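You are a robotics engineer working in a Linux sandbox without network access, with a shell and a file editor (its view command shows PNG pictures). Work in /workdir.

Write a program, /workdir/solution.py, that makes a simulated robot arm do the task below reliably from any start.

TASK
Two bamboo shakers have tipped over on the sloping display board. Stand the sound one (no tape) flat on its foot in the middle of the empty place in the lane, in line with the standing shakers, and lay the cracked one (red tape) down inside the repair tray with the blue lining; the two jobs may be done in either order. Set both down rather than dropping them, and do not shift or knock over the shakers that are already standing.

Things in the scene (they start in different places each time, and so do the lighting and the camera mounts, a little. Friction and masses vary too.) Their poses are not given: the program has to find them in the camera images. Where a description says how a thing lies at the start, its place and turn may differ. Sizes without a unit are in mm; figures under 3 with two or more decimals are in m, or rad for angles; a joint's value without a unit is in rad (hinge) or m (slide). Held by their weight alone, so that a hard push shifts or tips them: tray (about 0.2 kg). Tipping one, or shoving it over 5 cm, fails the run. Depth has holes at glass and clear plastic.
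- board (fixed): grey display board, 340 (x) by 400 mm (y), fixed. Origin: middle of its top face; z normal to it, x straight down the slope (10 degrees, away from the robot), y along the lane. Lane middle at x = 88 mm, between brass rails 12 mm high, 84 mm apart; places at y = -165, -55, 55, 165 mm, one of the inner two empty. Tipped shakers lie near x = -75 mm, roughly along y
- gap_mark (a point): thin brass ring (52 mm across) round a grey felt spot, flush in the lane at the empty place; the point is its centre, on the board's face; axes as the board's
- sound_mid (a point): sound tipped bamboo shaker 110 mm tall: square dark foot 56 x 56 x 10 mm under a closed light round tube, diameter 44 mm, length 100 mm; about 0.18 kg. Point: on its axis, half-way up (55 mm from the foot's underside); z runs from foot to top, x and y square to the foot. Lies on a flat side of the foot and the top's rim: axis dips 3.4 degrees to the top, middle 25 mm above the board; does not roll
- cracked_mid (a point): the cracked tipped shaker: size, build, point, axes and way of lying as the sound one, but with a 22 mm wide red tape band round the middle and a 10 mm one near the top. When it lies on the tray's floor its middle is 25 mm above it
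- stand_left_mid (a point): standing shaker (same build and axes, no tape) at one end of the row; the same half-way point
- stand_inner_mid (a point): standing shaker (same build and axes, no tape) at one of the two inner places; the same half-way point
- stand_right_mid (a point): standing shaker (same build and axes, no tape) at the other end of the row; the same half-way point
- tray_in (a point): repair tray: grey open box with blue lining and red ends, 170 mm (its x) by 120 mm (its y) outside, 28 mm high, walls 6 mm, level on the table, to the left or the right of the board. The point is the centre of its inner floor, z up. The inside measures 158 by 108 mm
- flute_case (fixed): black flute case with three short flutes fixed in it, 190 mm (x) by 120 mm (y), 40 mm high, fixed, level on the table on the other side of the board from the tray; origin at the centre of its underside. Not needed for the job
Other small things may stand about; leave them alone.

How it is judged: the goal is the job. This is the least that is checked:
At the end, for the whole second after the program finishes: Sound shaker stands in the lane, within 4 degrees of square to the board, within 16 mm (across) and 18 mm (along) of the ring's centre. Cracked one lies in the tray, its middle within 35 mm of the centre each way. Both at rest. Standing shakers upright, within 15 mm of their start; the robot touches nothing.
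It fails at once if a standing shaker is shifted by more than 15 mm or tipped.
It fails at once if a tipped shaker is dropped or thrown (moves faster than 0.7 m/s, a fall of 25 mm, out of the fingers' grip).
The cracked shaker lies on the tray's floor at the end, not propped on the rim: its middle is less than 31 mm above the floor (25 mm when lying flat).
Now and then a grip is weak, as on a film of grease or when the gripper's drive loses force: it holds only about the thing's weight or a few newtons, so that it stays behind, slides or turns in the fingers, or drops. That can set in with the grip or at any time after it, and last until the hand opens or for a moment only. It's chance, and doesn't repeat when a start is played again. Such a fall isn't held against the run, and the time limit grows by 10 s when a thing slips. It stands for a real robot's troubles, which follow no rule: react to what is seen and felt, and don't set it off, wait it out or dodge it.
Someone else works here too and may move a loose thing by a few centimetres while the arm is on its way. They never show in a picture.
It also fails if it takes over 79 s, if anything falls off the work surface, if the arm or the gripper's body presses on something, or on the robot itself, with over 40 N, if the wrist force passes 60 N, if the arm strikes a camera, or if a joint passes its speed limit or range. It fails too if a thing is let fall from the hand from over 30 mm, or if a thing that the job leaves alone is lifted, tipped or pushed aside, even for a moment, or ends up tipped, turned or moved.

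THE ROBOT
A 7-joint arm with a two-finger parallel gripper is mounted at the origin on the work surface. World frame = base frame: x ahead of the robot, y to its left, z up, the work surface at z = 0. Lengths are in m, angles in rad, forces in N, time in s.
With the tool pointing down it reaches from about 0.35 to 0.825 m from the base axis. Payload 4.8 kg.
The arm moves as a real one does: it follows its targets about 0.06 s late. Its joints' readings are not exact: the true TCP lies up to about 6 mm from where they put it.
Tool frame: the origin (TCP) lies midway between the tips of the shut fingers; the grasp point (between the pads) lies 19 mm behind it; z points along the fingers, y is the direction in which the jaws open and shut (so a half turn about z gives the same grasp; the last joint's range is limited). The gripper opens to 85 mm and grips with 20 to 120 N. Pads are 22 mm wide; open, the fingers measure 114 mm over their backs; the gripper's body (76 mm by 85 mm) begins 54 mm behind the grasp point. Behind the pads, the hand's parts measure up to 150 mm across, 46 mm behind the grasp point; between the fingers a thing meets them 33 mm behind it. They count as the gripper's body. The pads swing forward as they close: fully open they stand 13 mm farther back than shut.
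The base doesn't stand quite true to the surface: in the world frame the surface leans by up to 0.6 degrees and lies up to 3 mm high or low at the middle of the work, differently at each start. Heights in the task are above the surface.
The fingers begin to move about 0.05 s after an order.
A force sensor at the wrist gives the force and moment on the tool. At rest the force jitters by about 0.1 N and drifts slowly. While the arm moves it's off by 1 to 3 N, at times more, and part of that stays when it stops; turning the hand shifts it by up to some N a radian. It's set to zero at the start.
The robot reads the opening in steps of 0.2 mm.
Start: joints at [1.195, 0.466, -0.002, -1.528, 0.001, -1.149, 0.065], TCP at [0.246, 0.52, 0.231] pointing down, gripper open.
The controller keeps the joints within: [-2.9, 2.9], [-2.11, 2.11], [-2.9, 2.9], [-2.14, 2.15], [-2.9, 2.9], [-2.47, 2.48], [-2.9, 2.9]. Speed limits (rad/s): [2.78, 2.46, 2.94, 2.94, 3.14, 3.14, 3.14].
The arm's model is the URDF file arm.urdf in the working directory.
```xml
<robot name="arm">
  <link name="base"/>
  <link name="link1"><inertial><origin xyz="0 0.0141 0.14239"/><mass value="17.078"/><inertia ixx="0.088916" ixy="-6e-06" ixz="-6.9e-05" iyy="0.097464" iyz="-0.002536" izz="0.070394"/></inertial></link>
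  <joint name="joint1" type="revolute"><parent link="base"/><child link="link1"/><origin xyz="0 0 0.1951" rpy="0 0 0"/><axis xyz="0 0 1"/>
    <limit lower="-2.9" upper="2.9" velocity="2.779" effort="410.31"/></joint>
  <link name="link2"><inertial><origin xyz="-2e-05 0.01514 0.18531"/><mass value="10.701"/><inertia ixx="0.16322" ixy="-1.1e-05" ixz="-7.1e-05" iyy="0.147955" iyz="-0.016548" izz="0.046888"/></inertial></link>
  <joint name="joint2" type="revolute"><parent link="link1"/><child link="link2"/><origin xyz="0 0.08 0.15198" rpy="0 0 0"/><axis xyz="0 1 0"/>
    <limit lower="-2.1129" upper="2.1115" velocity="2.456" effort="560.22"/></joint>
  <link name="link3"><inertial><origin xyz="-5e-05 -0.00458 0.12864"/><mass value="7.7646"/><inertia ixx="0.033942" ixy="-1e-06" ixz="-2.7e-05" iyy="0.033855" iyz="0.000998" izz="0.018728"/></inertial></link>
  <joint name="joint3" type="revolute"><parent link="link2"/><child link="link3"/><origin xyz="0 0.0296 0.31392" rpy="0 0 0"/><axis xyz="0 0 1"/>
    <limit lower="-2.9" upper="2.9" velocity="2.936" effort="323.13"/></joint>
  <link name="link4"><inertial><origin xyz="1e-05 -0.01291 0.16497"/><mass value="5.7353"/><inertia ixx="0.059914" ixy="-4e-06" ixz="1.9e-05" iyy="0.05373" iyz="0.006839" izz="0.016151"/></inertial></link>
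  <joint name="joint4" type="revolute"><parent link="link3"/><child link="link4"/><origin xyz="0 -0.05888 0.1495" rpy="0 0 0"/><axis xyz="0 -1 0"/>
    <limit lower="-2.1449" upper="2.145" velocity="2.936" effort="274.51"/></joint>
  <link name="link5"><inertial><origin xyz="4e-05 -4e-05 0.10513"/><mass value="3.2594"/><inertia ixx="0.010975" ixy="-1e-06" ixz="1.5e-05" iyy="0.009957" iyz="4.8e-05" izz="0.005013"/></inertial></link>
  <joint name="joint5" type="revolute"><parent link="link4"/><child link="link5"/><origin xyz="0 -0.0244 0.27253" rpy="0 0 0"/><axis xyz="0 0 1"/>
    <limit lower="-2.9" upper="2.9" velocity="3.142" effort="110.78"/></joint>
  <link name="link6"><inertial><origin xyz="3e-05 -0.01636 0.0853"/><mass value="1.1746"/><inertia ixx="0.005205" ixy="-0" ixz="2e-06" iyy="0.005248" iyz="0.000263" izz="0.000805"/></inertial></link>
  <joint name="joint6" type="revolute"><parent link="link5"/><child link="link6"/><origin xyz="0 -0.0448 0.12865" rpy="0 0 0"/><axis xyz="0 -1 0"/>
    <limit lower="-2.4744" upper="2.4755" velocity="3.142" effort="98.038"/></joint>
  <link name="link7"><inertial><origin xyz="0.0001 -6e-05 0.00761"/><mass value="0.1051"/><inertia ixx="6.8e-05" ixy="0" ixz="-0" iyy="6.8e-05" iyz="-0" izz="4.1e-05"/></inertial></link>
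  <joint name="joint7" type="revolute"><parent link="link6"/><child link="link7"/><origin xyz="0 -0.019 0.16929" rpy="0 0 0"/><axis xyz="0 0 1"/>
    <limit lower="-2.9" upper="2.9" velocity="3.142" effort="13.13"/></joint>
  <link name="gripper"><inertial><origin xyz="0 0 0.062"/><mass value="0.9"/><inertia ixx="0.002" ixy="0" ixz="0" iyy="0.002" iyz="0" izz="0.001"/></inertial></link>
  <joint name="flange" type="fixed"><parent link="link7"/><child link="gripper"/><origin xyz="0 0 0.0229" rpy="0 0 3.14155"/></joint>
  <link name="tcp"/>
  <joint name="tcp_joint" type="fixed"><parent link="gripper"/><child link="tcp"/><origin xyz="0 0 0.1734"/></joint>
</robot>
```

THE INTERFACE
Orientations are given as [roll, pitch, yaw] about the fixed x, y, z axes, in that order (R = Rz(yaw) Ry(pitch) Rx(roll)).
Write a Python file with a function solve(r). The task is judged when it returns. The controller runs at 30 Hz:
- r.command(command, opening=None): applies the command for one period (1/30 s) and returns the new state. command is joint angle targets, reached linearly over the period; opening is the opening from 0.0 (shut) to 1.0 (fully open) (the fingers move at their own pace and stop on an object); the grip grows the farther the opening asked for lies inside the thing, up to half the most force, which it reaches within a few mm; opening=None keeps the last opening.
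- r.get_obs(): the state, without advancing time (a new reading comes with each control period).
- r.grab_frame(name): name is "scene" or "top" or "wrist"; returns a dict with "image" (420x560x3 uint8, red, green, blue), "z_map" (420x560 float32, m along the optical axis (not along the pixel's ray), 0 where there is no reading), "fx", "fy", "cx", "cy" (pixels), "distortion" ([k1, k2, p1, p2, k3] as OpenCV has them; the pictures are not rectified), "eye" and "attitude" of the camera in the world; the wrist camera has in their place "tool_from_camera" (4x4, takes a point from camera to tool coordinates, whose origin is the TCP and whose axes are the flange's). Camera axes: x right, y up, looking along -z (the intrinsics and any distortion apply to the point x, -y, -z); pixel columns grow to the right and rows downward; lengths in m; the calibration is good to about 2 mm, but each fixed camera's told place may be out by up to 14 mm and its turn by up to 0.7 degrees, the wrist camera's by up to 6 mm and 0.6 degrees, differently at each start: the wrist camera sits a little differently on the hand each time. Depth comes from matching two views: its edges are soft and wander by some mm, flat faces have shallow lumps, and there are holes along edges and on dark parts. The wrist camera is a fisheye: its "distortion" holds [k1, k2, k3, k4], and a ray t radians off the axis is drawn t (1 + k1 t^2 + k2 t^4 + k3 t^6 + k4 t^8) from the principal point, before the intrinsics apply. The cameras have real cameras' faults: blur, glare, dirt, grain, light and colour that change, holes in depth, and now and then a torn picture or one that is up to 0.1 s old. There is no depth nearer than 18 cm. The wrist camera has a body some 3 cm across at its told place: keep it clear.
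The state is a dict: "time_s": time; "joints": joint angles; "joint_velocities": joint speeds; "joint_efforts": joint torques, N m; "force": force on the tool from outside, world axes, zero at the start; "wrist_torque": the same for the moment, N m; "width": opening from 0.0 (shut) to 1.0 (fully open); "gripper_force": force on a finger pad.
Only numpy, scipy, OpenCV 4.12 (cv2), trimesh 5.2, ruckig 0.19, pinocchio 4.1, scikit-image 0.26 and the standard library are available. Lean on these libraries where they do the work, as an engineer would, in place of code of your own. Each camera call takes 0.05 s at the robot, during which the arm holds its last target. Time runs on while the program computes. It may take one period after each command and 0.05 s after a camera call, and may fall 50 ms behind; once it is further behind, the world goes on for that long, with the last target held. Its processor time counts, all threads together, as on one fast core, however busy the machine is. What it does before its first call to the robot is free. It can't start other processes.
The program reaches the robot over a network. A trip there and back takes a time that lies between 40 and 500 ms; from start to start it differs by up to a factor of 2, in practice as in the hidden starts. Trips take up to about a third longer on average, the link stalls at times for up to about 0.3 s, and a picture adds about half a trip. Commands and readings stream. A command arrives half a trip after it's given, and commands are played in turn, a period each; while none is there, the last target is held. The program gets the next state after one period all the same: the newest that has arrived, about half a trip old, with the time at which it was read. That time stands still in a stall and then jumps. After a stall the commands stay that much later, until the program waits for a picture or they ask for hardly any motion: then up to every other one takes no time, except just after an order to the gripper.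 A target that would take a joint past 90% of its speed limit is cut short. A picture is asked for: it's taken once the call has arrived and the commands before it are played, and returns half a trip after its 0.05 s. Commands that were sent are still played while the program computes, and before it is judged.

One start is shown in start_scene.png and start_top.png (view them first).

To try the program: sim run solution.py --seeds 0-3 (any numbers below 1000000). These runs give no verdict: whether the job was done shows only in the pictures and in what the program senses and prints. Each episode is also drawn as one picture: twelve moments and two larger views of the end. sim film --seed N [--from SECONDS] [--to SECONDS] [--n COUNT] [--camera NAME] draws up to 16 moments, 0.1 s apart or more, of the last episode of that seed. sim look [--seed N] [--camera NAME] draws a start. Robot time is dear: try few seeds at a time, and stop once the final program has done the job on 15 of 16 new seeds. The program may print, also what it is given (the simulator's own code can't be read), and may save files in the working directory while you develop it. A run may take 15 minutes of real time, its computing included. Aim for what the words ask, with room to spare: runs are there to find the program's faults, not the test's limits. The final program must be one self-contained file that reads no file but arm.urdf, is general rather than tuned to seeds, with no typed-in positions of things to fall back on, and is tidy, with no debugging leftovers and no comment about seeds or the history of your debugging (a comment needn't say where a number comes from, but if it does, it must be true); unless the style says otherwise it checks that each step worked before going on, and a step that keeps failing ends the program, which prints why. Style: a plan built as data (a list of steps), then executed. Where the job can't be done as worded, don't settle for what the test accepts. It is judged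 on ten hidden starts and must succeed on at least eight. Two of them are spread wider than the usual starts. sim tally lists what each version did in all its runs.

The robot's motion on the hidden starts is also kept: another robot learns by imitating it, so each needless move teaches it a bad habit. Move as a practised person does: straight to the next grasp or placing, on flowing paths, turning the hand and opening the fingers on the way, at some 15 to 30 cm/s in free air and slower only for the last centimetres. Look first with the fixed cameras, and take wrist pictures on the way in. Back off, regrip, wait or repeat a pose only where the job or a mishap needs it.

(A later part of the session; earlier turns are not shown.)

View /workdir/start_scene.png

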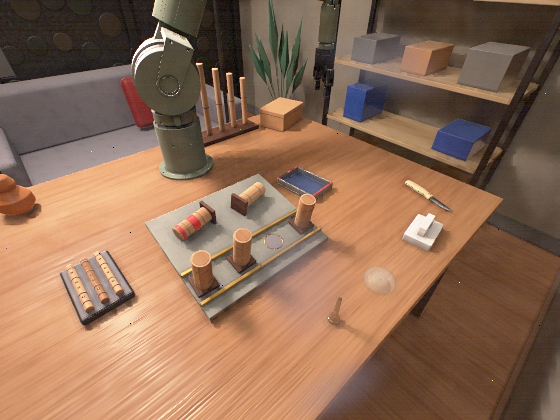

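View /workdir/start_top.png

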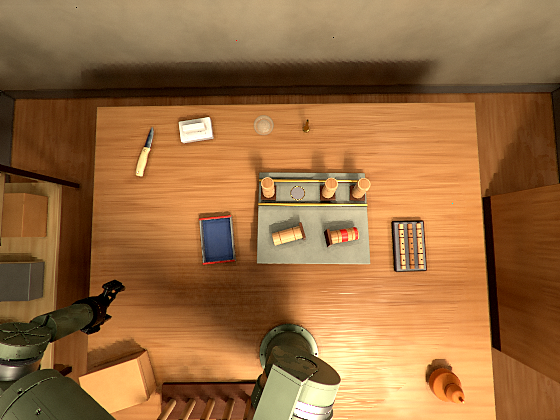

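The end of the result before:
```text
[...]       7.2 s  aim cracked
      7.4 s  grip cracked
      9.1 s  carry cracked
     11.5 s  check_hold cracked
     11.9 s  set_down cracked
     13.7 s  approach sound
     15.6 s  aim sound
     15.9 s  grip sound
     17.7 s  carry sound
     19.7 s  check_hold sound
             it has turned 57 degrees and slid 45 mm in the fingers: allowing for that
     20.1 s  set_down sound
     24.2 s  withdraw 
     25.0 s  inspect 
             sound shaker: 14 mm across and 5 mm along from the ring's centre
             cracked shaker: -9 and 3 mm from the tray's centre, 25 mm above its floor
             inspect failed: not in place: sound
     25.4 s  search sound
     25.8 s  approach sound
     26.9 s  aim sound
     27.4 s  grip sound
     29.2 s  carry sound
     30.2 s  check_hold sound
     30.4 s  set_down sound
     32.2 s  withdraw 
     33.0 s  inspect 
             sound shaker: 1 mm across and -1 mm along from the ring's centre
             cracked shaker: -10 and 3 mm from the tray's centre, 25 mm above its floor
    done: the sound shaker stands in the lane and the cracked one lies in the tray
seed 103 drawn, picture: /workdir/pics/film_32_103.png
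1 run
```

```bash
cd /workdir && cat solution.py
```

```bash
cd /workdir && sim tally; cat dev/inj1.py; ls dev dev/data | head -100
```

```text
"""Stand the sound shaker in the lane's empty place and lay the cracked one in the repair tray.

Things are kept in the board's frame. Every camera is registered to the board on its own, so the
errors of its mount drop out, and the wrist camera tells where the board is for the arm.
"""
import itertools
from collections import Counter, namedtuple
from contextlib import suppress

import cv2
import numpy as np
import pinocchio as pin
from scipy import ndimage
from scipy.optimize import least_squares
from scipy.signal.windows import hann
from scipy.spatial import cKDTree
from scipy.spatial.transform import Rotation

cv2.setNumThreads(1)

# Sizes of the things (m, rad). RAIL_OFFSET runs from the middle of the lane to the middle of a rail.
SLOPE = np.radians(10)
BOARD_HALF = np.array([0.170, 0.200])
LANE_X, RAIL_OFFSET, RAIL_HEIGHT = 0.088, 0.046, 0.012
PLACES_Y = (-0.165, -0.055, 0.055, 0.165)
TIPPED_X = -0.075
RADIUS, HALF_LENGTH, FOOT_HALF, FOOT_HEIGHT = 0.022, 0.055, 0.028, 0.010
LYING_HEIGHT, LYING_DIP = 0.025, np.radians(3.4)
TRAY_HALF, TRAY_HEIGHT, TRAY_WALL = np.array([0.085, 0.060]), 0.028, 0.006
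FULL_OPENING = 0.085

# Motion and sensing (m, rad, s, N).
PERIOD = 1 / 30
FAST, NEAR, CREEP = 0.28, 0.10, 0.014
TURN_RATE, JOINT_RATE = 1.3, 1.5
BLEND_PERIODS = 15
TOUCH_FORCE, BUMP_FORCE = 2.7, 10.0
# Openings to ask for. The arm is stiff, so the grip is light whenever the shaker may touch a surface:
# it then gives way between the pads and the force stays small.
TAKE, SQUEEZE, EASE, RELEASE = 0.0429, 0.034, 0.0434, 0.062
ROW_MARGIN = 0.005  # extra berth given to the standing shakers
MAX_TRIES = 4

X, Y, Z = np.eye(3)
PAD = -0.014 * Z  # middle of the line along which the pads hold a tube, in the tool frame


class Mishap(Exception):
    """A step did not work; the message says why."""


class NoWay(Mishap):
    """No motion could be planned."""


# ---------------------------------------------------------------------------------- geometry

def pose(position=(0, 0, 0), rotvec=(0, 0, 0)):
    T = np.eye(4)
    T[:3, :3] = pin.exp3(np.asarray(rotvec, float))
    T[:3, 3] = position
    return T


def pose_from_axes(position, z, x):
    """The pose whose z axis is z and whose x axis is as near to x as can be."""
    z = z / np.linalg.norm(z)
    x = x - z * (x @ z)
    x = x / np.linalg.norm(x)
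    T = pose(position)
    T[:3, :3] = np.c_[x, np.cross(z, x), z]
    return T


def inverse(T):
    return np.linalg.inv(T)


def outward(T, points):
    """Points given in the frame T, in the frame that T is given in."""
    return points @ T[:3, :3].T + T[:3, 3]


def inward(T, points):
    """The inverse of outward."""
    return (points - T[:3, 3]) @ T[:3, :3]


def shifted(T, offset):
    return pose(offset) @ T


def turn(A, B):
    """The rotation vector that takes A's attitude to B's."""
    return pin.log3(B[:3, :3] @ A[:3, :3].T)


def angle(A, B):
    return np.linalg.norm(turn(A, B))


def distance(A, B):
    return np.linalg.norm(B[:3, 3] - A[:3, 3])


def between(A, B, share):
    T = pose(rotvec=share * turn(A, B)) @ A
    T[:3, 3] = (1 - share) * A[:3, 3] + share * B[:3, 3]
    return T


def flat(x, y, yaw):
    """A move within the xy plane."""
    return pose((x, y, 0), yaw * Z)


def thinned(points, count):
    return points[np.linspace(0, len(points) - 1, min(count, len(points))).astype(int)]


def corner_distance(*excess):
    """Signed distance to a shape, from how far points lie beyond its bounds in each direction."""
    outside = np.sqrt(sum(np.maximum(e, 0) ** 2 for e in excess))
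    return outside + np.minimum(np.maximum.reduce(excess), 0)


def shaker_distance(points):
    """Signed distance to a shaker, in its frame: origin half-way up, z from foot to top."""
    x, y, z = points.T
    tube = corner_distance(np.hypot(x, y) - RADIUS, np.abs(z) - HALF_LENGTH)
    foot = corner_distance(np.abs(x) - FOOT_HALF, np.abs(y) - FOOT_HALF,
                           np.abs(z + HALF_LENGTH - FOOT_HEIGHT / 2) - FOOT_HEIGHT / 2)
    return np.minimum(tube, foot)


def rim_offset(points):
    """Signed distance, seen from above, to the middle line of the tray's walls."""
    beyond = np.abs(points[..., :2]) - (TRAY_HALF - TRAY_WALL / 2)
    return np.maximum(beyond[..., 0], beyond[..., 1])


def box_skin(low, high, step=0.014):
    """Points on the faces of a box."""
    axes = [np.linspace(a, b, int(np.ceil(abs(b - a) / step)) + 1) for a, b in zip(low, high)]
    grid = np.stack(np.meshgrid(*axes), -1).reshape(-1, 3)
    return grid[(np.isclose(grid, low) | np.isclose(grid, high)).any(1)]


def tube_skin(radius, heights, count=12):
    angles = np.linspace(0, 2 * np.pi, count, endpoint=False)
    return np.array([(radius * np.cos(a), radius * np.sin(a), h) for h in heights for a in angles])


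LYING = pose((0, 0, LYING_HEIGHT), (np.pi / 2 + LYING_DIP) * Y) @ pose(rotvec=np.pi * Z)
STANDING = pose((0, 0, HALF_LENGTH))
UPSIDE_DOWN = pose((0, 0, HALF_LENGTH), np.pi * X)
QUARTER_TURNS = [pose(rotvec=k * np.pi / 2 * Z) for k in range(4)]
SHAKER_SKIN = np.vstack([
    tube_skin(RADIUS, np.linspace(-0.03, HALF_LENGTH, 6), 8),
    box_skin((-FOOT_HALF, -FOOT_HALF, -HALF_LENGTH), (FOOT_HALF, FOOT_HALF, FOOT_HEIGHT - HALF_LENGTH), 0.02)])


# ---------------------------------------------------------------------------------- cameras

class Picture:
    """One frame as a point cloud. The pose says where the camera is in the frame in use."""

    RAYS = {}

    def __init__(self, name, frame, camera_pose):
        self.image, self.pose = frame["image"], camera_pose
        self.lens = cv2.fisheye if name == "wrist" else cv2
        self.matrix = np.array([[frame["fx"], 0, frame["cx"]], [0, frame["fy"], frame["cy"]], [0, 0, 1]])
        self.distortion = np.array(frame["distortion"], float)
        stride = 3 if name == "wrist" else 1
        depth = frame["z_map"][::stride, ::stride]
        if name not in self.RAYS:
            self.RAYS[name] = self.rays(depth.shape, stride)
        filled = np.where(depth > 0, depth, cv2.medianBlur(np.ascontiguousarray(depth), 3))
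        step = cv2.morphologyEx(filled, cv2.MORPH_GRADIENT, cv2.getStructuringElement(cv2.MORPH_CROSS, (3, 3)))
        off_edges = step < 8 * stride * depth / frame["fx"]
        seen = np.flatnonzero(off_edges & (depth < 1.5))
        points = outward(camera_pose, self.RAYS[name][seen] * depth.reshape(-1, 1)[seen])
        x, y, z = points.T
        in_reach = (x > 0.17) & (x < 0.9) & (np.abs(y) < 0.7) & (z > -0.05) & (z < 0.3)
        self.points = points[in_reach]
        self.colours = self.image[::stride, ::stride].reshape(-1, 3)[seen[in_reach]].astype(float)

    def rays(self, shape, stride):
        """Each pixel's ray at unit depth, undistorted on a coarse grid and interpolated."""
        coarse = (shape[1] // 4, shape[0] // 4)
        u, v = (((np.arange(c) + 0.5) * n / c - 0.5) * stride for c, n in zip(coarse, shape[::-1]))
        pixels = np.stack(np.meshgrid(u, v), -1).reshape(-1, 1, 2)
        plane = self.lens.undistortPoints(pixels, self.matrix, self.distortion)
        plane = cv2.resize(plane.reshape(coarse[1], coarse[0], 2), shape[::-1]).reshape(-1, 2)
        return np.c_[plane[:, 0], -plane[:, 1], -np.ones(len(plane))]

    def into(self, T):
        """Re-express the picture in the frame T."""
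        self.points, self.pose = inward(T, self.points), inverse(T) @ self.pose
        return self

    def pixels(self, points):
        ahead = (inward(self.pose, points) * (1, -1, -1)).reshape(-1, 1, 3)
        return self.lens.projectPoints(ahead, np.zeros(3), np.zeros(3), self.matrix, self.distortion)[0][:, 0]

    def colour_at(self, points):
        pixels = self.pixels(points).astype(np.float32)[None]
        return cv2.remap(self.image, pixels, None, cv2.INTER_LINEAR, borderMode=cv2.BORDER_REPLICATE)[0].astype(float)


def robust_fit(residuals, start):
    return least_squares(residuals, start, loss="cauchy", f_scale=0.003, x_scale="jac",
                         ftol=2e-3, xtol=1e-4, max_nfev=20)


def fit_plane(points, bands):
    """The frame of the plane near z = 0 that most points lie on; bands narrow the search."""
    points = thinned(points, 3000)
    design = np.c_[points[:, :2], np.ones(len(points))]
    counts, edges = np.histogram(points[:, 2], np.arange(-0.042, 0.043, 0.004))
    plane = np.array([0, 0, edges[np.argmax(ndimage.uniform_filter1d(counts, 3))] + 0.002])
    for band in bands:
        on = np.abs(design @ plane - points[:, 2]) < band
        if on.sum() < 100:
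            raise Mishap("too little of a flat face is in the picture")
        plane = np.linalg.lstsq(design[on], points[on, 2], rcond=None)[0]
    return pose_from_axes(plane[2] * Z, np.array([-plane[0], -plane[1], 1]), X)


def clusters(points, cell, least):
    """Index sets of the points that hang together seen from above, largest first."""
    if len(points) < least:
        return []
    cells = ((points[:, :2] - points[:, :2].min(0)) / cell).astype(int)
    grid = np.zeros(cells.max(0) + 1, bool)
    grid[tuple(cells.T)] = True
    labels = ndimage.label(grid, np.ones((3, 3)))[0][tuple(cells.T)]
    counts = np.bincount(labels)
    return [np.flatnonzero(labels == k) for k in np.argsort(-counts) if counts[k] >= least]


def outline(points):
    """Centre, sides and yaw of the rectangle round the points, with its x side nearest to x."""
    centre, sides, degrees = cv2.minAreaRect(points[:, :2].astype(np.float32))
    quarters = round(degrees / 90)
    return np.array(centre), np.array(sides[::-1] if quarters % 2 else sides), np.radians(degrees - 90 * quarters)


def find_board(points, table):
    """The board's pose: the largest patch that slopes as it does, and its outline."""
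    raised = inward(table, points)
    raised = raised[(raised[:, 2] > 0.014) & (raised[:, 2] < 0.13)]
    votes = []
    for yaw in np.radians(np.arange(-40, 41, 4)):
        tilt = flat(0, 0, yaw) @ pose(rotvec=SLOPE * Y)
        counts, edges = np.histogram(raised @ tilt[:3, 2], np.arange(0, 0.3, 0.006))
        votes.append((counts.max(), tilt @ pose((edges[counts.argmax()] + 0.003) * Z)))
    face = max(votes, key=lambda vote: vote[0])[1]
    face = face @ fit_plane(inward(face, raised), (0.008, 0.006))
    on = inward(face, raised)
    on = on[np.abs(on[:, 2]) < 0.007]
    on = on[cKDTree(on).query(on, [14])[0][:, 0] < 0.012]
    for patch in clusters(on, 0.005, 2000)[:1]:
        centre, sides, yaw = outline(on[patch])
        if np.all(np.abs(sides - 2 * BOARD_HALF) < 0.04):
            return table @ face @ flat(*centre, yaw)
    raise Mishap("the board is not in the picture")


def register_board(picture, guess, standing):
    """The board's pose from its face, its rails and the shakers that stand at the given places."""
    points = inward(guess, picture.points)
    points = points[np.all(np.abs(points[:, :2]) < BOARD_HALF + 0.03, axis=1)]
    face = fit_plane(points[np.all(np.abs(points[:, :2]) < BOARD_HALF - 0.025, axis=1)], (0.010, 0.006, 0.004))
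    if face[2, 2] < np.cos(0.06):
        raise Mishap("the board's face does not match the picture")
    points, board = inward(face, points), guess @ face
    x, y, z = points.T
    rails = points[(z > 0.008) & (z < 0.016) & (np.abs(np.abs(x - LANE_X) - RAIL_OFFSET) < 0.03)]
    points = points[(z > 0.02) & (z < 0.12) & (np.abs(x - LANE_X) < 0.06)]
    gaps, nearest = cKDTree(standing).query(points[:, :2])
    seen = [(thinned(points[(nearest == k) & (gaps < 0.055)], 120), place) for k, place in enumerate(standing)]
    seen = [(part, place) for part, place in seen if len(part) >= 25]
    if not seen:
        raise Mishap("the standing shakers are not in the picture")
    points = np.vstack([part for part, _ in seen])
    places = np.vstack([np.tile([*place, HALF_LENGTH], (len(part), 1)) for part, place in seen])
    away = points - inward(board, picture.pose[:3, 3])
    start = np.median(points - places + 0.6 * RADIUS * away / np.linalg.norm(away, axis=1)[:, None], axis=0)
    rails = thinned(rails[np.abs(np.abs(rails[:, 0] - start[0] - LANE_X) - RAIL_OFFSET) < 0.01], 120)

    def misfit(p):
        across = np.abs(inward(flat(*p), rails)[:, 0] - LANE_X) - RAIL_OFFSET
        return np.r_[shaker_distance(inward(flat(*p), points) - places), 0.5 * across, np.full(10, 0.06 * p[2])]

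    fit = robust_fit(misfit, [start[0], start[1], 0])
    if np.median(np.abs(fit.fun[:len(points)])) > 0.005:
        raise Mishap("the standing shakers do not match the picture")
    return board @ flat(*fit.x)


def wrist_mount(frame):
    """The wrist camera's pose on the hand, moved until the open pads' outlines match the picture.

    The outlines say little about the distance along the line of sight, so that stays as told.
    """
    told = np.array(frame["tool_from_camera"])
    picture = Picture("wrist", frame, told)
    grey = cv2.GaussianBlur(np.log(picture.image.mean(2) + 10), (0, 0), 1.0)
    half, tip, face = 0.011, -0.013, FULL_OPENING / 2
    edges = [((-half, face, tip - 0.022), (-half, face, tip - 0.002)),
             ((-0.008, face, tip), (0.008, face, tip)),
             ((half, face + 0.002, tip), (half, face + 0.005, tip))]
    shifts = np.array(list(itertools.product(np.linspace(-0.007, 0.007, 15), repeat=3)))
    score = -0.02 * (np.linalg.norm(shifts, axis=1) / 0.006) ** 2
    for side, (a, b) in itertools.product((1, -1), edges):
        points = np.linspace(a, b, 5) * (1, side, 1)
        pixels = picture.pixels(points)
        motion = np.stack([picture.pixels(points - 0.001 * axis) - pixels for axis in (X, Y, Z)]) / 0.001
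        along = (pixels[-1] - pixels[0]) / np.linalg.norm(pixels[-1] - pixels[0])
        out = 2 * side * np.array([along[1], -along[0]])
        moved = pixels + np.tensordot(shifts, motion, 1)
        outside, inside = (ndimage.map_coordinates(grey, (moved + o).T[::-1], order=1) for o in (out, -out))
        score += np.median(outside - inside, axis=0) / len(edges)
    shift, sight = shifts[score.argmax()], tip * Z - told[:3, 3]
    return shifted(told, shift - sight * (shift @ sight) / (sight @ sight))


# ---------------------------------------------------------------------------------- the scene

class Scene:
    """What is known of the work place. All but `board` and `views` is in the board's frame."""

    def __init__(self, top, side):
        level = fit_plane(top.points, (0.015, 0.008))
        board = find_board(top.points, level)
        points = inward(board, top.points)
        tall = points[(points[:, 2] > 0.07) & (points[:, 2] < 0.13)]
        places = np.array([(LANE_X, y) for y in PLACES_Y])
        counts = [np.sum(np.linalg.norm(tall[:, :2] - place, axis=1) < 0.04) for place in places]
        empty = 1 + int(counts[2] < counts[1])
        self.gap, self.standing = places[empty], np.delete(places, empty, 0)
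        self.views = {"top": register_board(top, board, self.standing)}
        self.views["scene"] = register_board(side, self.views["top"], self.standing)
        self.board = between(self.views["top"], self.views["scene"], 0.5)
< truncated lines 347-867 >
...sort(key=lambda other: other == name)
        raise Mishap(f"the hand cannot get at the {name} shaker")

    def choose_target(self, name):
        """Choose the pose to set the held shaker down in, for the way it sits in the hand."""
        hanging = self.tool() @ self.in_hand
        for goal in dict.fromkeys((self.goal, "board")):
            targets = [rest @ roll for rest in self.rests(name, goal) for roll in QUARTER_TURNS]
            for target in sorted(targets, key=lambda T: angle(hanging, T) + distance(hanging, T)):
                ready = self.way_down(name, self.robot.q, goal, target, inverse(self.in_hand))
                if ready is not None:
                    self.goal, self.target, self.ready = goal, target, ready
                    return
        raise Mishap(f"the {name} shaker cannot be set down the way it is held")

    def route(self, goal, lift=0.0, final=()):
        """A trajectory that lifts, goes to the goal clear of everything, and ends with the final legs."""
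        start, skin = self.tool(), self.skins[2 * RADIUS if self.held else self.robot.opening]
        bodies = [skin] + ([outward(self.in_hand, SHAKER_SKIN)] if self.held else [])

        def clear(body, tools):
            """Whether the body keeps its distance, which may be small only straight above either end."""
            room = self.scene.clearance(np.vstack([outward(T, body) for T in tools]), [self.held])
            room = np.maximum(room.reshape(len(tools), -1).min(1), 0)
            needed = 0.012
            for end in (0, -1):
                aside = np.linalg.norm(np.cross((tools - tools[end])[:, :3, 3], self.up(tools[end])), axis=1)
                aside += [0.05 * angle(T, tools[end]) for T in tools]
                needed = np.minimum(needed, 0.6 * room[end] - 0.002 + 0.2 * aside)
            return np.all(room >= needed)

        for first, last in ((0, 0), (0.03, 0), (0, 0.03), (0.04, 0.04), (0.08, 0), (0.08, 0.08), (0.14, 0.13)):
            legs = [(shifted(start, (lift + first) * self.up(start)), FAST)] if lift + first else []
            legs += [(shifted(goal, last * self.up(goal)), FAST)] if last else []
            legs += [(goal, FAST), *final]
            trajectory = self.kinematics.trajectory(self.robot.q, [(self.scene.board @ T, speed) for T, speed in legs])
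            if trajectory is not None:
                tools = np.array([self.tool(q) for q in thinned(trajectory, len(trajectory) // 3)])
                if all(clear(body, tools) for body in bodies):
                    return trajectory
        raise NoWay("there is no clear way for the arm")

    # ------------------------------------------------------------------ moving

    def travel(self, goal, lift=0.0, opening=None):
        """Go to a pose, minding the held shaker, or setting the opening once the hand is on its way."""
        start = self.tool()

        def watch():
            way = distance(start, self.tool())
            if self.held:
                self.check_grip()
                if way > 0.0003:
                    self.robot.opening = SQUEEZE
            elif opening and way > lift:
                self.robot.opening = opening

        self.robot.follow(self.route(goal, lift), watch)

    def check_grip(self):
        if self.robot.width < SQUEEZE + 0.002:
            name, self.held, self.fallen = self.held, None, True
            self.scene.shakers[name] = self.tool() @ self.in_hand
            self.lost.add(name)
            self.robot.opening = RELEASE
            raise Mishap(f"the {name} shaker slipped out of the fingers")

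    def let_go(self, opening):
        self.robot.opening = opening
        if not self.robot.wait(lambda: self.robot.width > 2 * RADIUS + 0.006, 2.0):
            raise Mishap("the fingers do not open")

    def lift_needed(self):
        """How far the hand should go straight up before it goes anywhere else."""
        points = np.vstack([self.hand()] + ([outward(self.tool() @ self.in_hand, SHAKER_SKIN)] if self.held else []))
        return 0.055 if self.scene.clearance(points, [self.held]).min() < 0.018 else 0.0

    # ------------------------------------------------------------------ steps

    def survey(self, _):
        """Find everything with the fixed cameras."""
        top, side = self.fixed_picture("top"), self.fixed_picture("scene")
        self.mount = wrist_mount(self.robot.frame("wrist"))
        self.scene = Scene(top, side)

    def search(self, name):
        """Find a shaker that has fallen or is not where it was, moving the arm only if it hides it."""
        last = outward(self.scene.board, self.scene.shakers[name][:3, 3])
        bearing, radius = np.arctan2(last[1], last[0]), np.clip(np.hypot(*last[:2]), 0.47, 0.65)
        overhead, aside = (pose(rotvec=b * Z) @ pose_from_axes((radius, 0, 0.26), -Z, X)
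                           for b in (bearing, bearing + (0.9 if bearing < 0.4 else -0.9)))
        for view in (None, overhead, aside):
            if view is not None:
                self.travel(inverse(self.scene.board) @ view, self.lift_needed(), FULL_OPENING)
            from_above = self.wrist_picture() if view is overhead else self.fixed_picture("top")
            pictures = [from_above, self.fixed_picture("scene")]
            with suppress(Mishap):
                self.scene.find_shaker(name, pictures, self.hand(), within=0.6)
                self.lost.discard(name)
                if GOALS[name] == "tray" and not self.in_place(name):
                    self.scene.tray = self.scene.fit_tray(from_above, self.scene.tray)
            if name not in self.lost:
                return
        raise Mishap(f"the {name} shaker is nowhere to be seen")

    def approach(self, name):
        """Choose a grasp and go to where the wrist camera sees the shaker well."""
        self.choose_grasp(name)
        try:
            self.travel(self.hover(self.scene.shakers[name] @ self.grasp.tool), self.lift_needed(), self.grasp.opening)
        except NoWay:
            self.bad_grasps.add((name, self.grasp.key))
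            raise

    def aim(self, name):
        """Look at the shaker from close by, as it may have been moved, and fit the grasp to it."""
        old = self.scene.shakers[name]
        self.lost.add(name)
        picture = self.wrist_picture()
        try:
            self.scene.find_shaker(name, [picture], self.hand(), within=0.13)
        except Mishap:
            picture = self.wrist_picture()
            self.scene.find_shaker(name, [picture, self.fixed_picture("scene")], self.hand(), within=0.13)
        found, other = self.scene.shakers[name], next(other for other in GOALS if other != name)
        if self.fallen and (redness(picture, found) > 0.2) != (name == "cracked"):
            self.scene.shakers.update({name: self.scene.shakers[other], other: found})
            raise Mishap(f"this is the {other} shaker, which the fall has moved")
        self.lost.discard(name)
        self.choose_grasp(name, first=[self.grasp] if angle(old, found) < 0.7 else [])

    def grip(self, name):
        """Go down round the tube, close lightly and check that it is between the pads."""
        robot, pick = self.robot, self.scene.shakers[name] @ self.grasp.tool
        robot.opening = self.grasp.opening
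        above = shifted(pick, 0.04 * self.up(pick) - 0.01 * pick[:3, 2])
        try:
            trajectory = self.route(above, final=[(pick, NEAR)])
        except NoWay:
            self.bad_grasps.add((name, self.grasp.key))
            raise
        met = robot.feel(trajectory, lambda sent, reached: BUMP_FORCE)
        if met is not None:
            robot.follow(np.linspace(robot.q, trajectory[met], 4))
            raise Mishap("the hand met something on the way down")
        robot.opening = TAKE
        widths = []

        def shut():
            widths.append((robot.state["time_s"], robot.width))
            earlier = [width for time, width in widths if time < widths[-1][0] - 0.08]
            return bool(earlier) and earlier[-1] - robot.width < 0.0005 and robot.width < self.grasp.opening - 0.004

        robot.wait(shut, 2.0)
        width, force = robot.width, robot.state["gripper_force"]
        if width > 2 * RADIUS + 0.004 or force < 3:
            self.let_go(self.grasp.opening)
            raise Mishap(f"no hold on the tube: the fingers closed to {1000 * width:.0f} mm with {force:.0f} N")
        self.held, self.in_hand = name, inverse(self.grasp.tool)

    def carry(self, name):
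        """Lift, squeeze and bring the shaker near its target, turning it on the way."""
        try:
            self.travel(self.ready, self.lift_needed())
        except NoWay:
            if distance(self.tool() @ self.in_hand, self.scene.shakers[name]) < 0.002:
                self.bad_grasps.add((name, self.grasp.key))
                self.let_go(self.grasp.opening)
                self.held = None
            raise

    def check_hold(self, name):
        """See where the tray is now and how the shaker sits in the hand, and set the target by that."""
        def look_at_tray():
            # The tray stands on the table, so a difference in height is an error of the board's pose.
            scene = self.scene
            tray = scene.fit_tray(self.wrist_picture(register=False), scene.tray)
            error = (inward(scene.table, tray[:3, 3])[2] - TRAY_WALL) * scene.table[:3, 2]
            scene.board, scene.tray = scene.board @ pose(error), shifted(tray, -error)

        def look_at_hand():
            picture = self.fixed_picture("scene")
            points = picture.points[np.linalg.norm(picture.points - self.tool()[:3, 3], axis=1) < 0.15]
            return fit_held(points[self.scene.clearance(points, [name]) > 0.01], picture, self.tool(), self.in_hand)

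        if self.goal == "tray":
            self.twice(look_at_tray)
        try:
            seen = self.twice(look_at_hand)
        except Mishap as mishap:
            print(f"         {mishap}: going by the fingers' readings")
            seen = self.in_hand
        self.check_grip()
        pivot = turn(self.in_hand, seen)[1]
        if abs(pivot) > 0.06:
            self.in_hand = pose(PAD, pivot * Y) @ shifted(self.in_hand, -PAD)
        slide = (seen - self.in_hand)[:3, 3] * (1, 0, 1)
        upward = self.tool()[2, :3]
        slide -= max(slide @ upward - 0.004, 0) * upward  # a shaker does not slide up
        slid = np.linalg.norm(slide) > 0.016
        self.in_hand = shifted(self.in_hand, slide * (1 if slid else 0.5 if self.goal == "lane" else 0))
        if slid or abs(pivot) > 0.12:
            print(f"         it has turned {np.degrees(pivot):.0f} degrees and slid "
                  f"{1000 * np.linalg.norm(slide):.0f} mm in the fingers: allowing for that")
        self.choose_target(name)

    def set_down(self, name):
        """Lower the shaker with a light grip until it is felt to touch, and let go."""
        robot, up = self.robot, self.up(self.target)
        place = self.target @ inverse(self.in_hand)
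        spare = next((depth for depth in (0.012, 0.009, 0.006)
                      if self.room(name, shifted(place, -depth * up), 2 * RADIUS) > 0.004), 0.002)
        trajectory = self.route(shifted(place, 0.03 * up),
                                final=[(shifted(place, 0.005 * up), 0.06), (shifted(place, -spare * up), CREEP)])
        heights = [(self.tool(q) - place)[:3, 3] @ up for q in trajectory]
        light = min(EASE, robot.width + 0.002)

        def threshold(sent, reached):
            self.check_grip()
            if heights[sent] < 0.017:
                robot.opening = light
            return TOUCH_FORCE if heights[reached] < 0.008 else BUMP_FORCE

        met = robot.feel(trajectory, threshold)
        height = heights[-1 if met is None else met]
        if height > 0.011:
            robot.follow(np.linspace(robot.q, trajectory[max(met - 2, 0)], 4))
            raise Mishap(f"the {name} shaker met something {1000 * height:.0f} mm above its place")
        self.let_go(RELEASE)
        self.held, self.scene.shakers[name] = None, self.target
        if self.goal == "board":
            raise Mishap(f"the {name} shaker had to be laid down for a fresh grip")

    def withdraw(self, _):
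        """Take the hand clear of what it has set down."""
        if self.lift_needed():
            now = self.tool()
            higher = shifted(now, 0.09 * self.up(now))
            self.travel(higher if self.chain(self.robot.q, [higher]) is not None else between(now, higher, 0.55))

    def report(self):
        across, along = 1000 * (self.scene.shakers["sound"][:2, 3] - self.scene.gap)
        x, y, z = 1000 * inward(self.scene.tray, self.scene.shakers["cracked"][:3, 3])
        print(f"         sound shaker: {across:.0f} mm across and {along:.0f} mm along from the ring's centre")
        print(f"         cracked shaker: {x:.0f} and {y:.0f} mm from the tray's centre, {z:.0f} mm above its floor")

    def inspect(self, _):
        """Check with the fixed cameras that both shakers are in place."""
        pictures = [self.fixed_picture("scene"), self.fixed_picture("top")]
        for name in GOALS:
            self.lost.add(name)
            self.scene.find_shaker(name, pictures, self.hand(), within=0.1)
            self.lost.discard(name)
        self.report()
        astray = [name for name in GOALS if not self.in_place(name)]
        if astray:
            self.lost.update(astray)
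            raise Mishap(f"not in place: {', '.join(astray)}")


def make_plan(job):
    """The steps that can be planned from what is known of the work so far."""
    if job.scene is None:
        return [Step(Job.survey, None)]
    if job.lost:
        return [Step(Job.search, name) for name in job.lost]
    plan = []
    for name in sorted(job.order, key=lambda name: name != job.held):
        if not job.in_place(name):
            if name != job.held:
                plan += [Step(Job.approach, name), Step(Job.aim, name), Step(Job.grip, name)]
            plan += [Step(Job.carry, name), Step(Job.check_hold, name), Step(Job.set_down, name)]
    return plan + [Step(Job.withdraw, None), Step(Job.inspect, None)]


def solve(r):
    job, failures = Job(r), Counter()
    while True:
        try:
            for step in make_plan(job):
                print(f"{job.robot.state['time_s']:5.1f} s  {step.action.__name__} {step.shaker or ''}")
                step.action(job, step.shaker)
        except Mishap as mishap:
            failures[step] += 1
            print(f"         {step.action.__name__} failed: {mishap}")
            if failures[step] >= MAX_TRIES:
                print(f"stopping: {step.action.__name__} has failed {MAX_TRIES} times")
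                return
        else:
            if step.action is Job.inspect:
                print("done: the sound shaker stands in the lane and the cracked one lies in the tray")
                return
```

```text
version 1, dev/probe1.py: 4 runs, on seeds 0-3; peak wrist force 0 N, highest fall 0 mm, largest shift of a thing to be left alone 0 mm
version 2, dev/rec.py: 1 runs, on seeds 0; peak wrist force 60 N, highest fall 0 mm, largest shift of a thing to be left alone 0 mm
version 3, dev/rec.py: 1 runs, on seeds 0; peak wrist force 60 N, highest fall 0 mm, largest shift of a thing to be left alone 0 mm
version 4, dev/exp.py: 1 runs, on seeds 0; peak wrist force 60 N, highest fall 0 mm, largest shift of a thing to be left alone 0 mm
version 5, dev/exp.py: 2 runs, on seeds 0-1; peak wrist force 38 N, highest fall 0 mm, largest shift of a thing to be left alone 0 mm
version 6, dev/rec.py: 2 runs, on seeds 0,4; peak wrist force 30 N, highest fall 0 mm, largest shift of a thing to be left alone 0 mm
version 7, dev/rec.py: 4 runs, on seeds 2,7,11,13; peak wrist force 21 N, highest fall 0 mm, largest shift of a thing to be left alone 0 mm
version 8, dev/x1.py: 1 runs, on seeds 20; peak wrist force 21 N, highest fall 0 mm, largest shift of a thing to be left alone 0 mm
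version 9, dev/x2.py: 1 runs, on seeds 21; peak wrist force 22 N, highest fall 0 mm, largest shift of a thing to be left alone 0 mm
version 10, dev/rec.py: 6 runs, on seeds 30-35; peak wrist force 24 N, highest fall 0 mm, largest shift of a thing to be left alone 0 mm
version 11, solution.py: 8 runs, on seeds 100-107; peak wrist force 23 N, highest fall 0 mm, largest shift of a thing to be left alone 0 mm
version 12, dev/x1.py: 1 runs, on seeds 103; peak wrist force 22 N, highest fall 13 mm, largest shift of a thing to be left alone 0 mm
The program as it stands hasn't run.

# dev only: emulate weak grips by overriding the opening
_tick=Robot.tick; _carry=Job.carry; INJ={'cracked':[(2,22,.046)],'sound':[(22,34,.04385)]}; cur=[None,0]
def carry(job,name):
    cur[:]=[INJ[name].pop(0) if INJ[name] else None,0]
    try: _carry(job,name)
    finally: cur[0]=None
Job.carry=carry
def tick(s,q=None):
    o=s.opening; cur[1]+=1
    if cur[0] and cur[0][0]<=cur[1]<cur[0][1]: s.opening=cur[0][2]
    _tick(s,q); s.opening=o
Robot.tick=tick
dev:
a.png
b.png
build.sh
data
ends.py
exp.py
f1.txt
held.pkl
inj1.py
inj2.py
kin.py
kin2.py
log.py
p_arm.py
p_cam.py
p_head.py
p_job.py
p_world.py
probe1.py
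rec.py
rec_tail.py
replay.py
t1.py
t10.py
t11.py
t12.py
t2.py
t3.py
t4.py
t5.py
t6.py
t7.py
t8.py
t9.py
view.py
x1.py
x2.py

dev/data:
run_24645_4513.pkl
run_24685_5253.pkl
run_24739_5860.pkl
run_24739_5861.pkl
run_24788_7089.pkl
run_24788_7090.pkl
run_24978_9185.pkl
run_24978_9186.pkl
run_24978_9189.pkl
run_24978_9190.pkl
run_25263_14109.pkl
run_25286_15442.pkl
run_25427_18690.pkl
run_25427_18691.pkl
run_25427_18693.pkl
run_25427_18694.pkl
run_25445_20700.pkl
run_25446_20961.pkl
start0_975.pkl
start1_971.pkl
start2_972.pkl
start3_973.pkl
```

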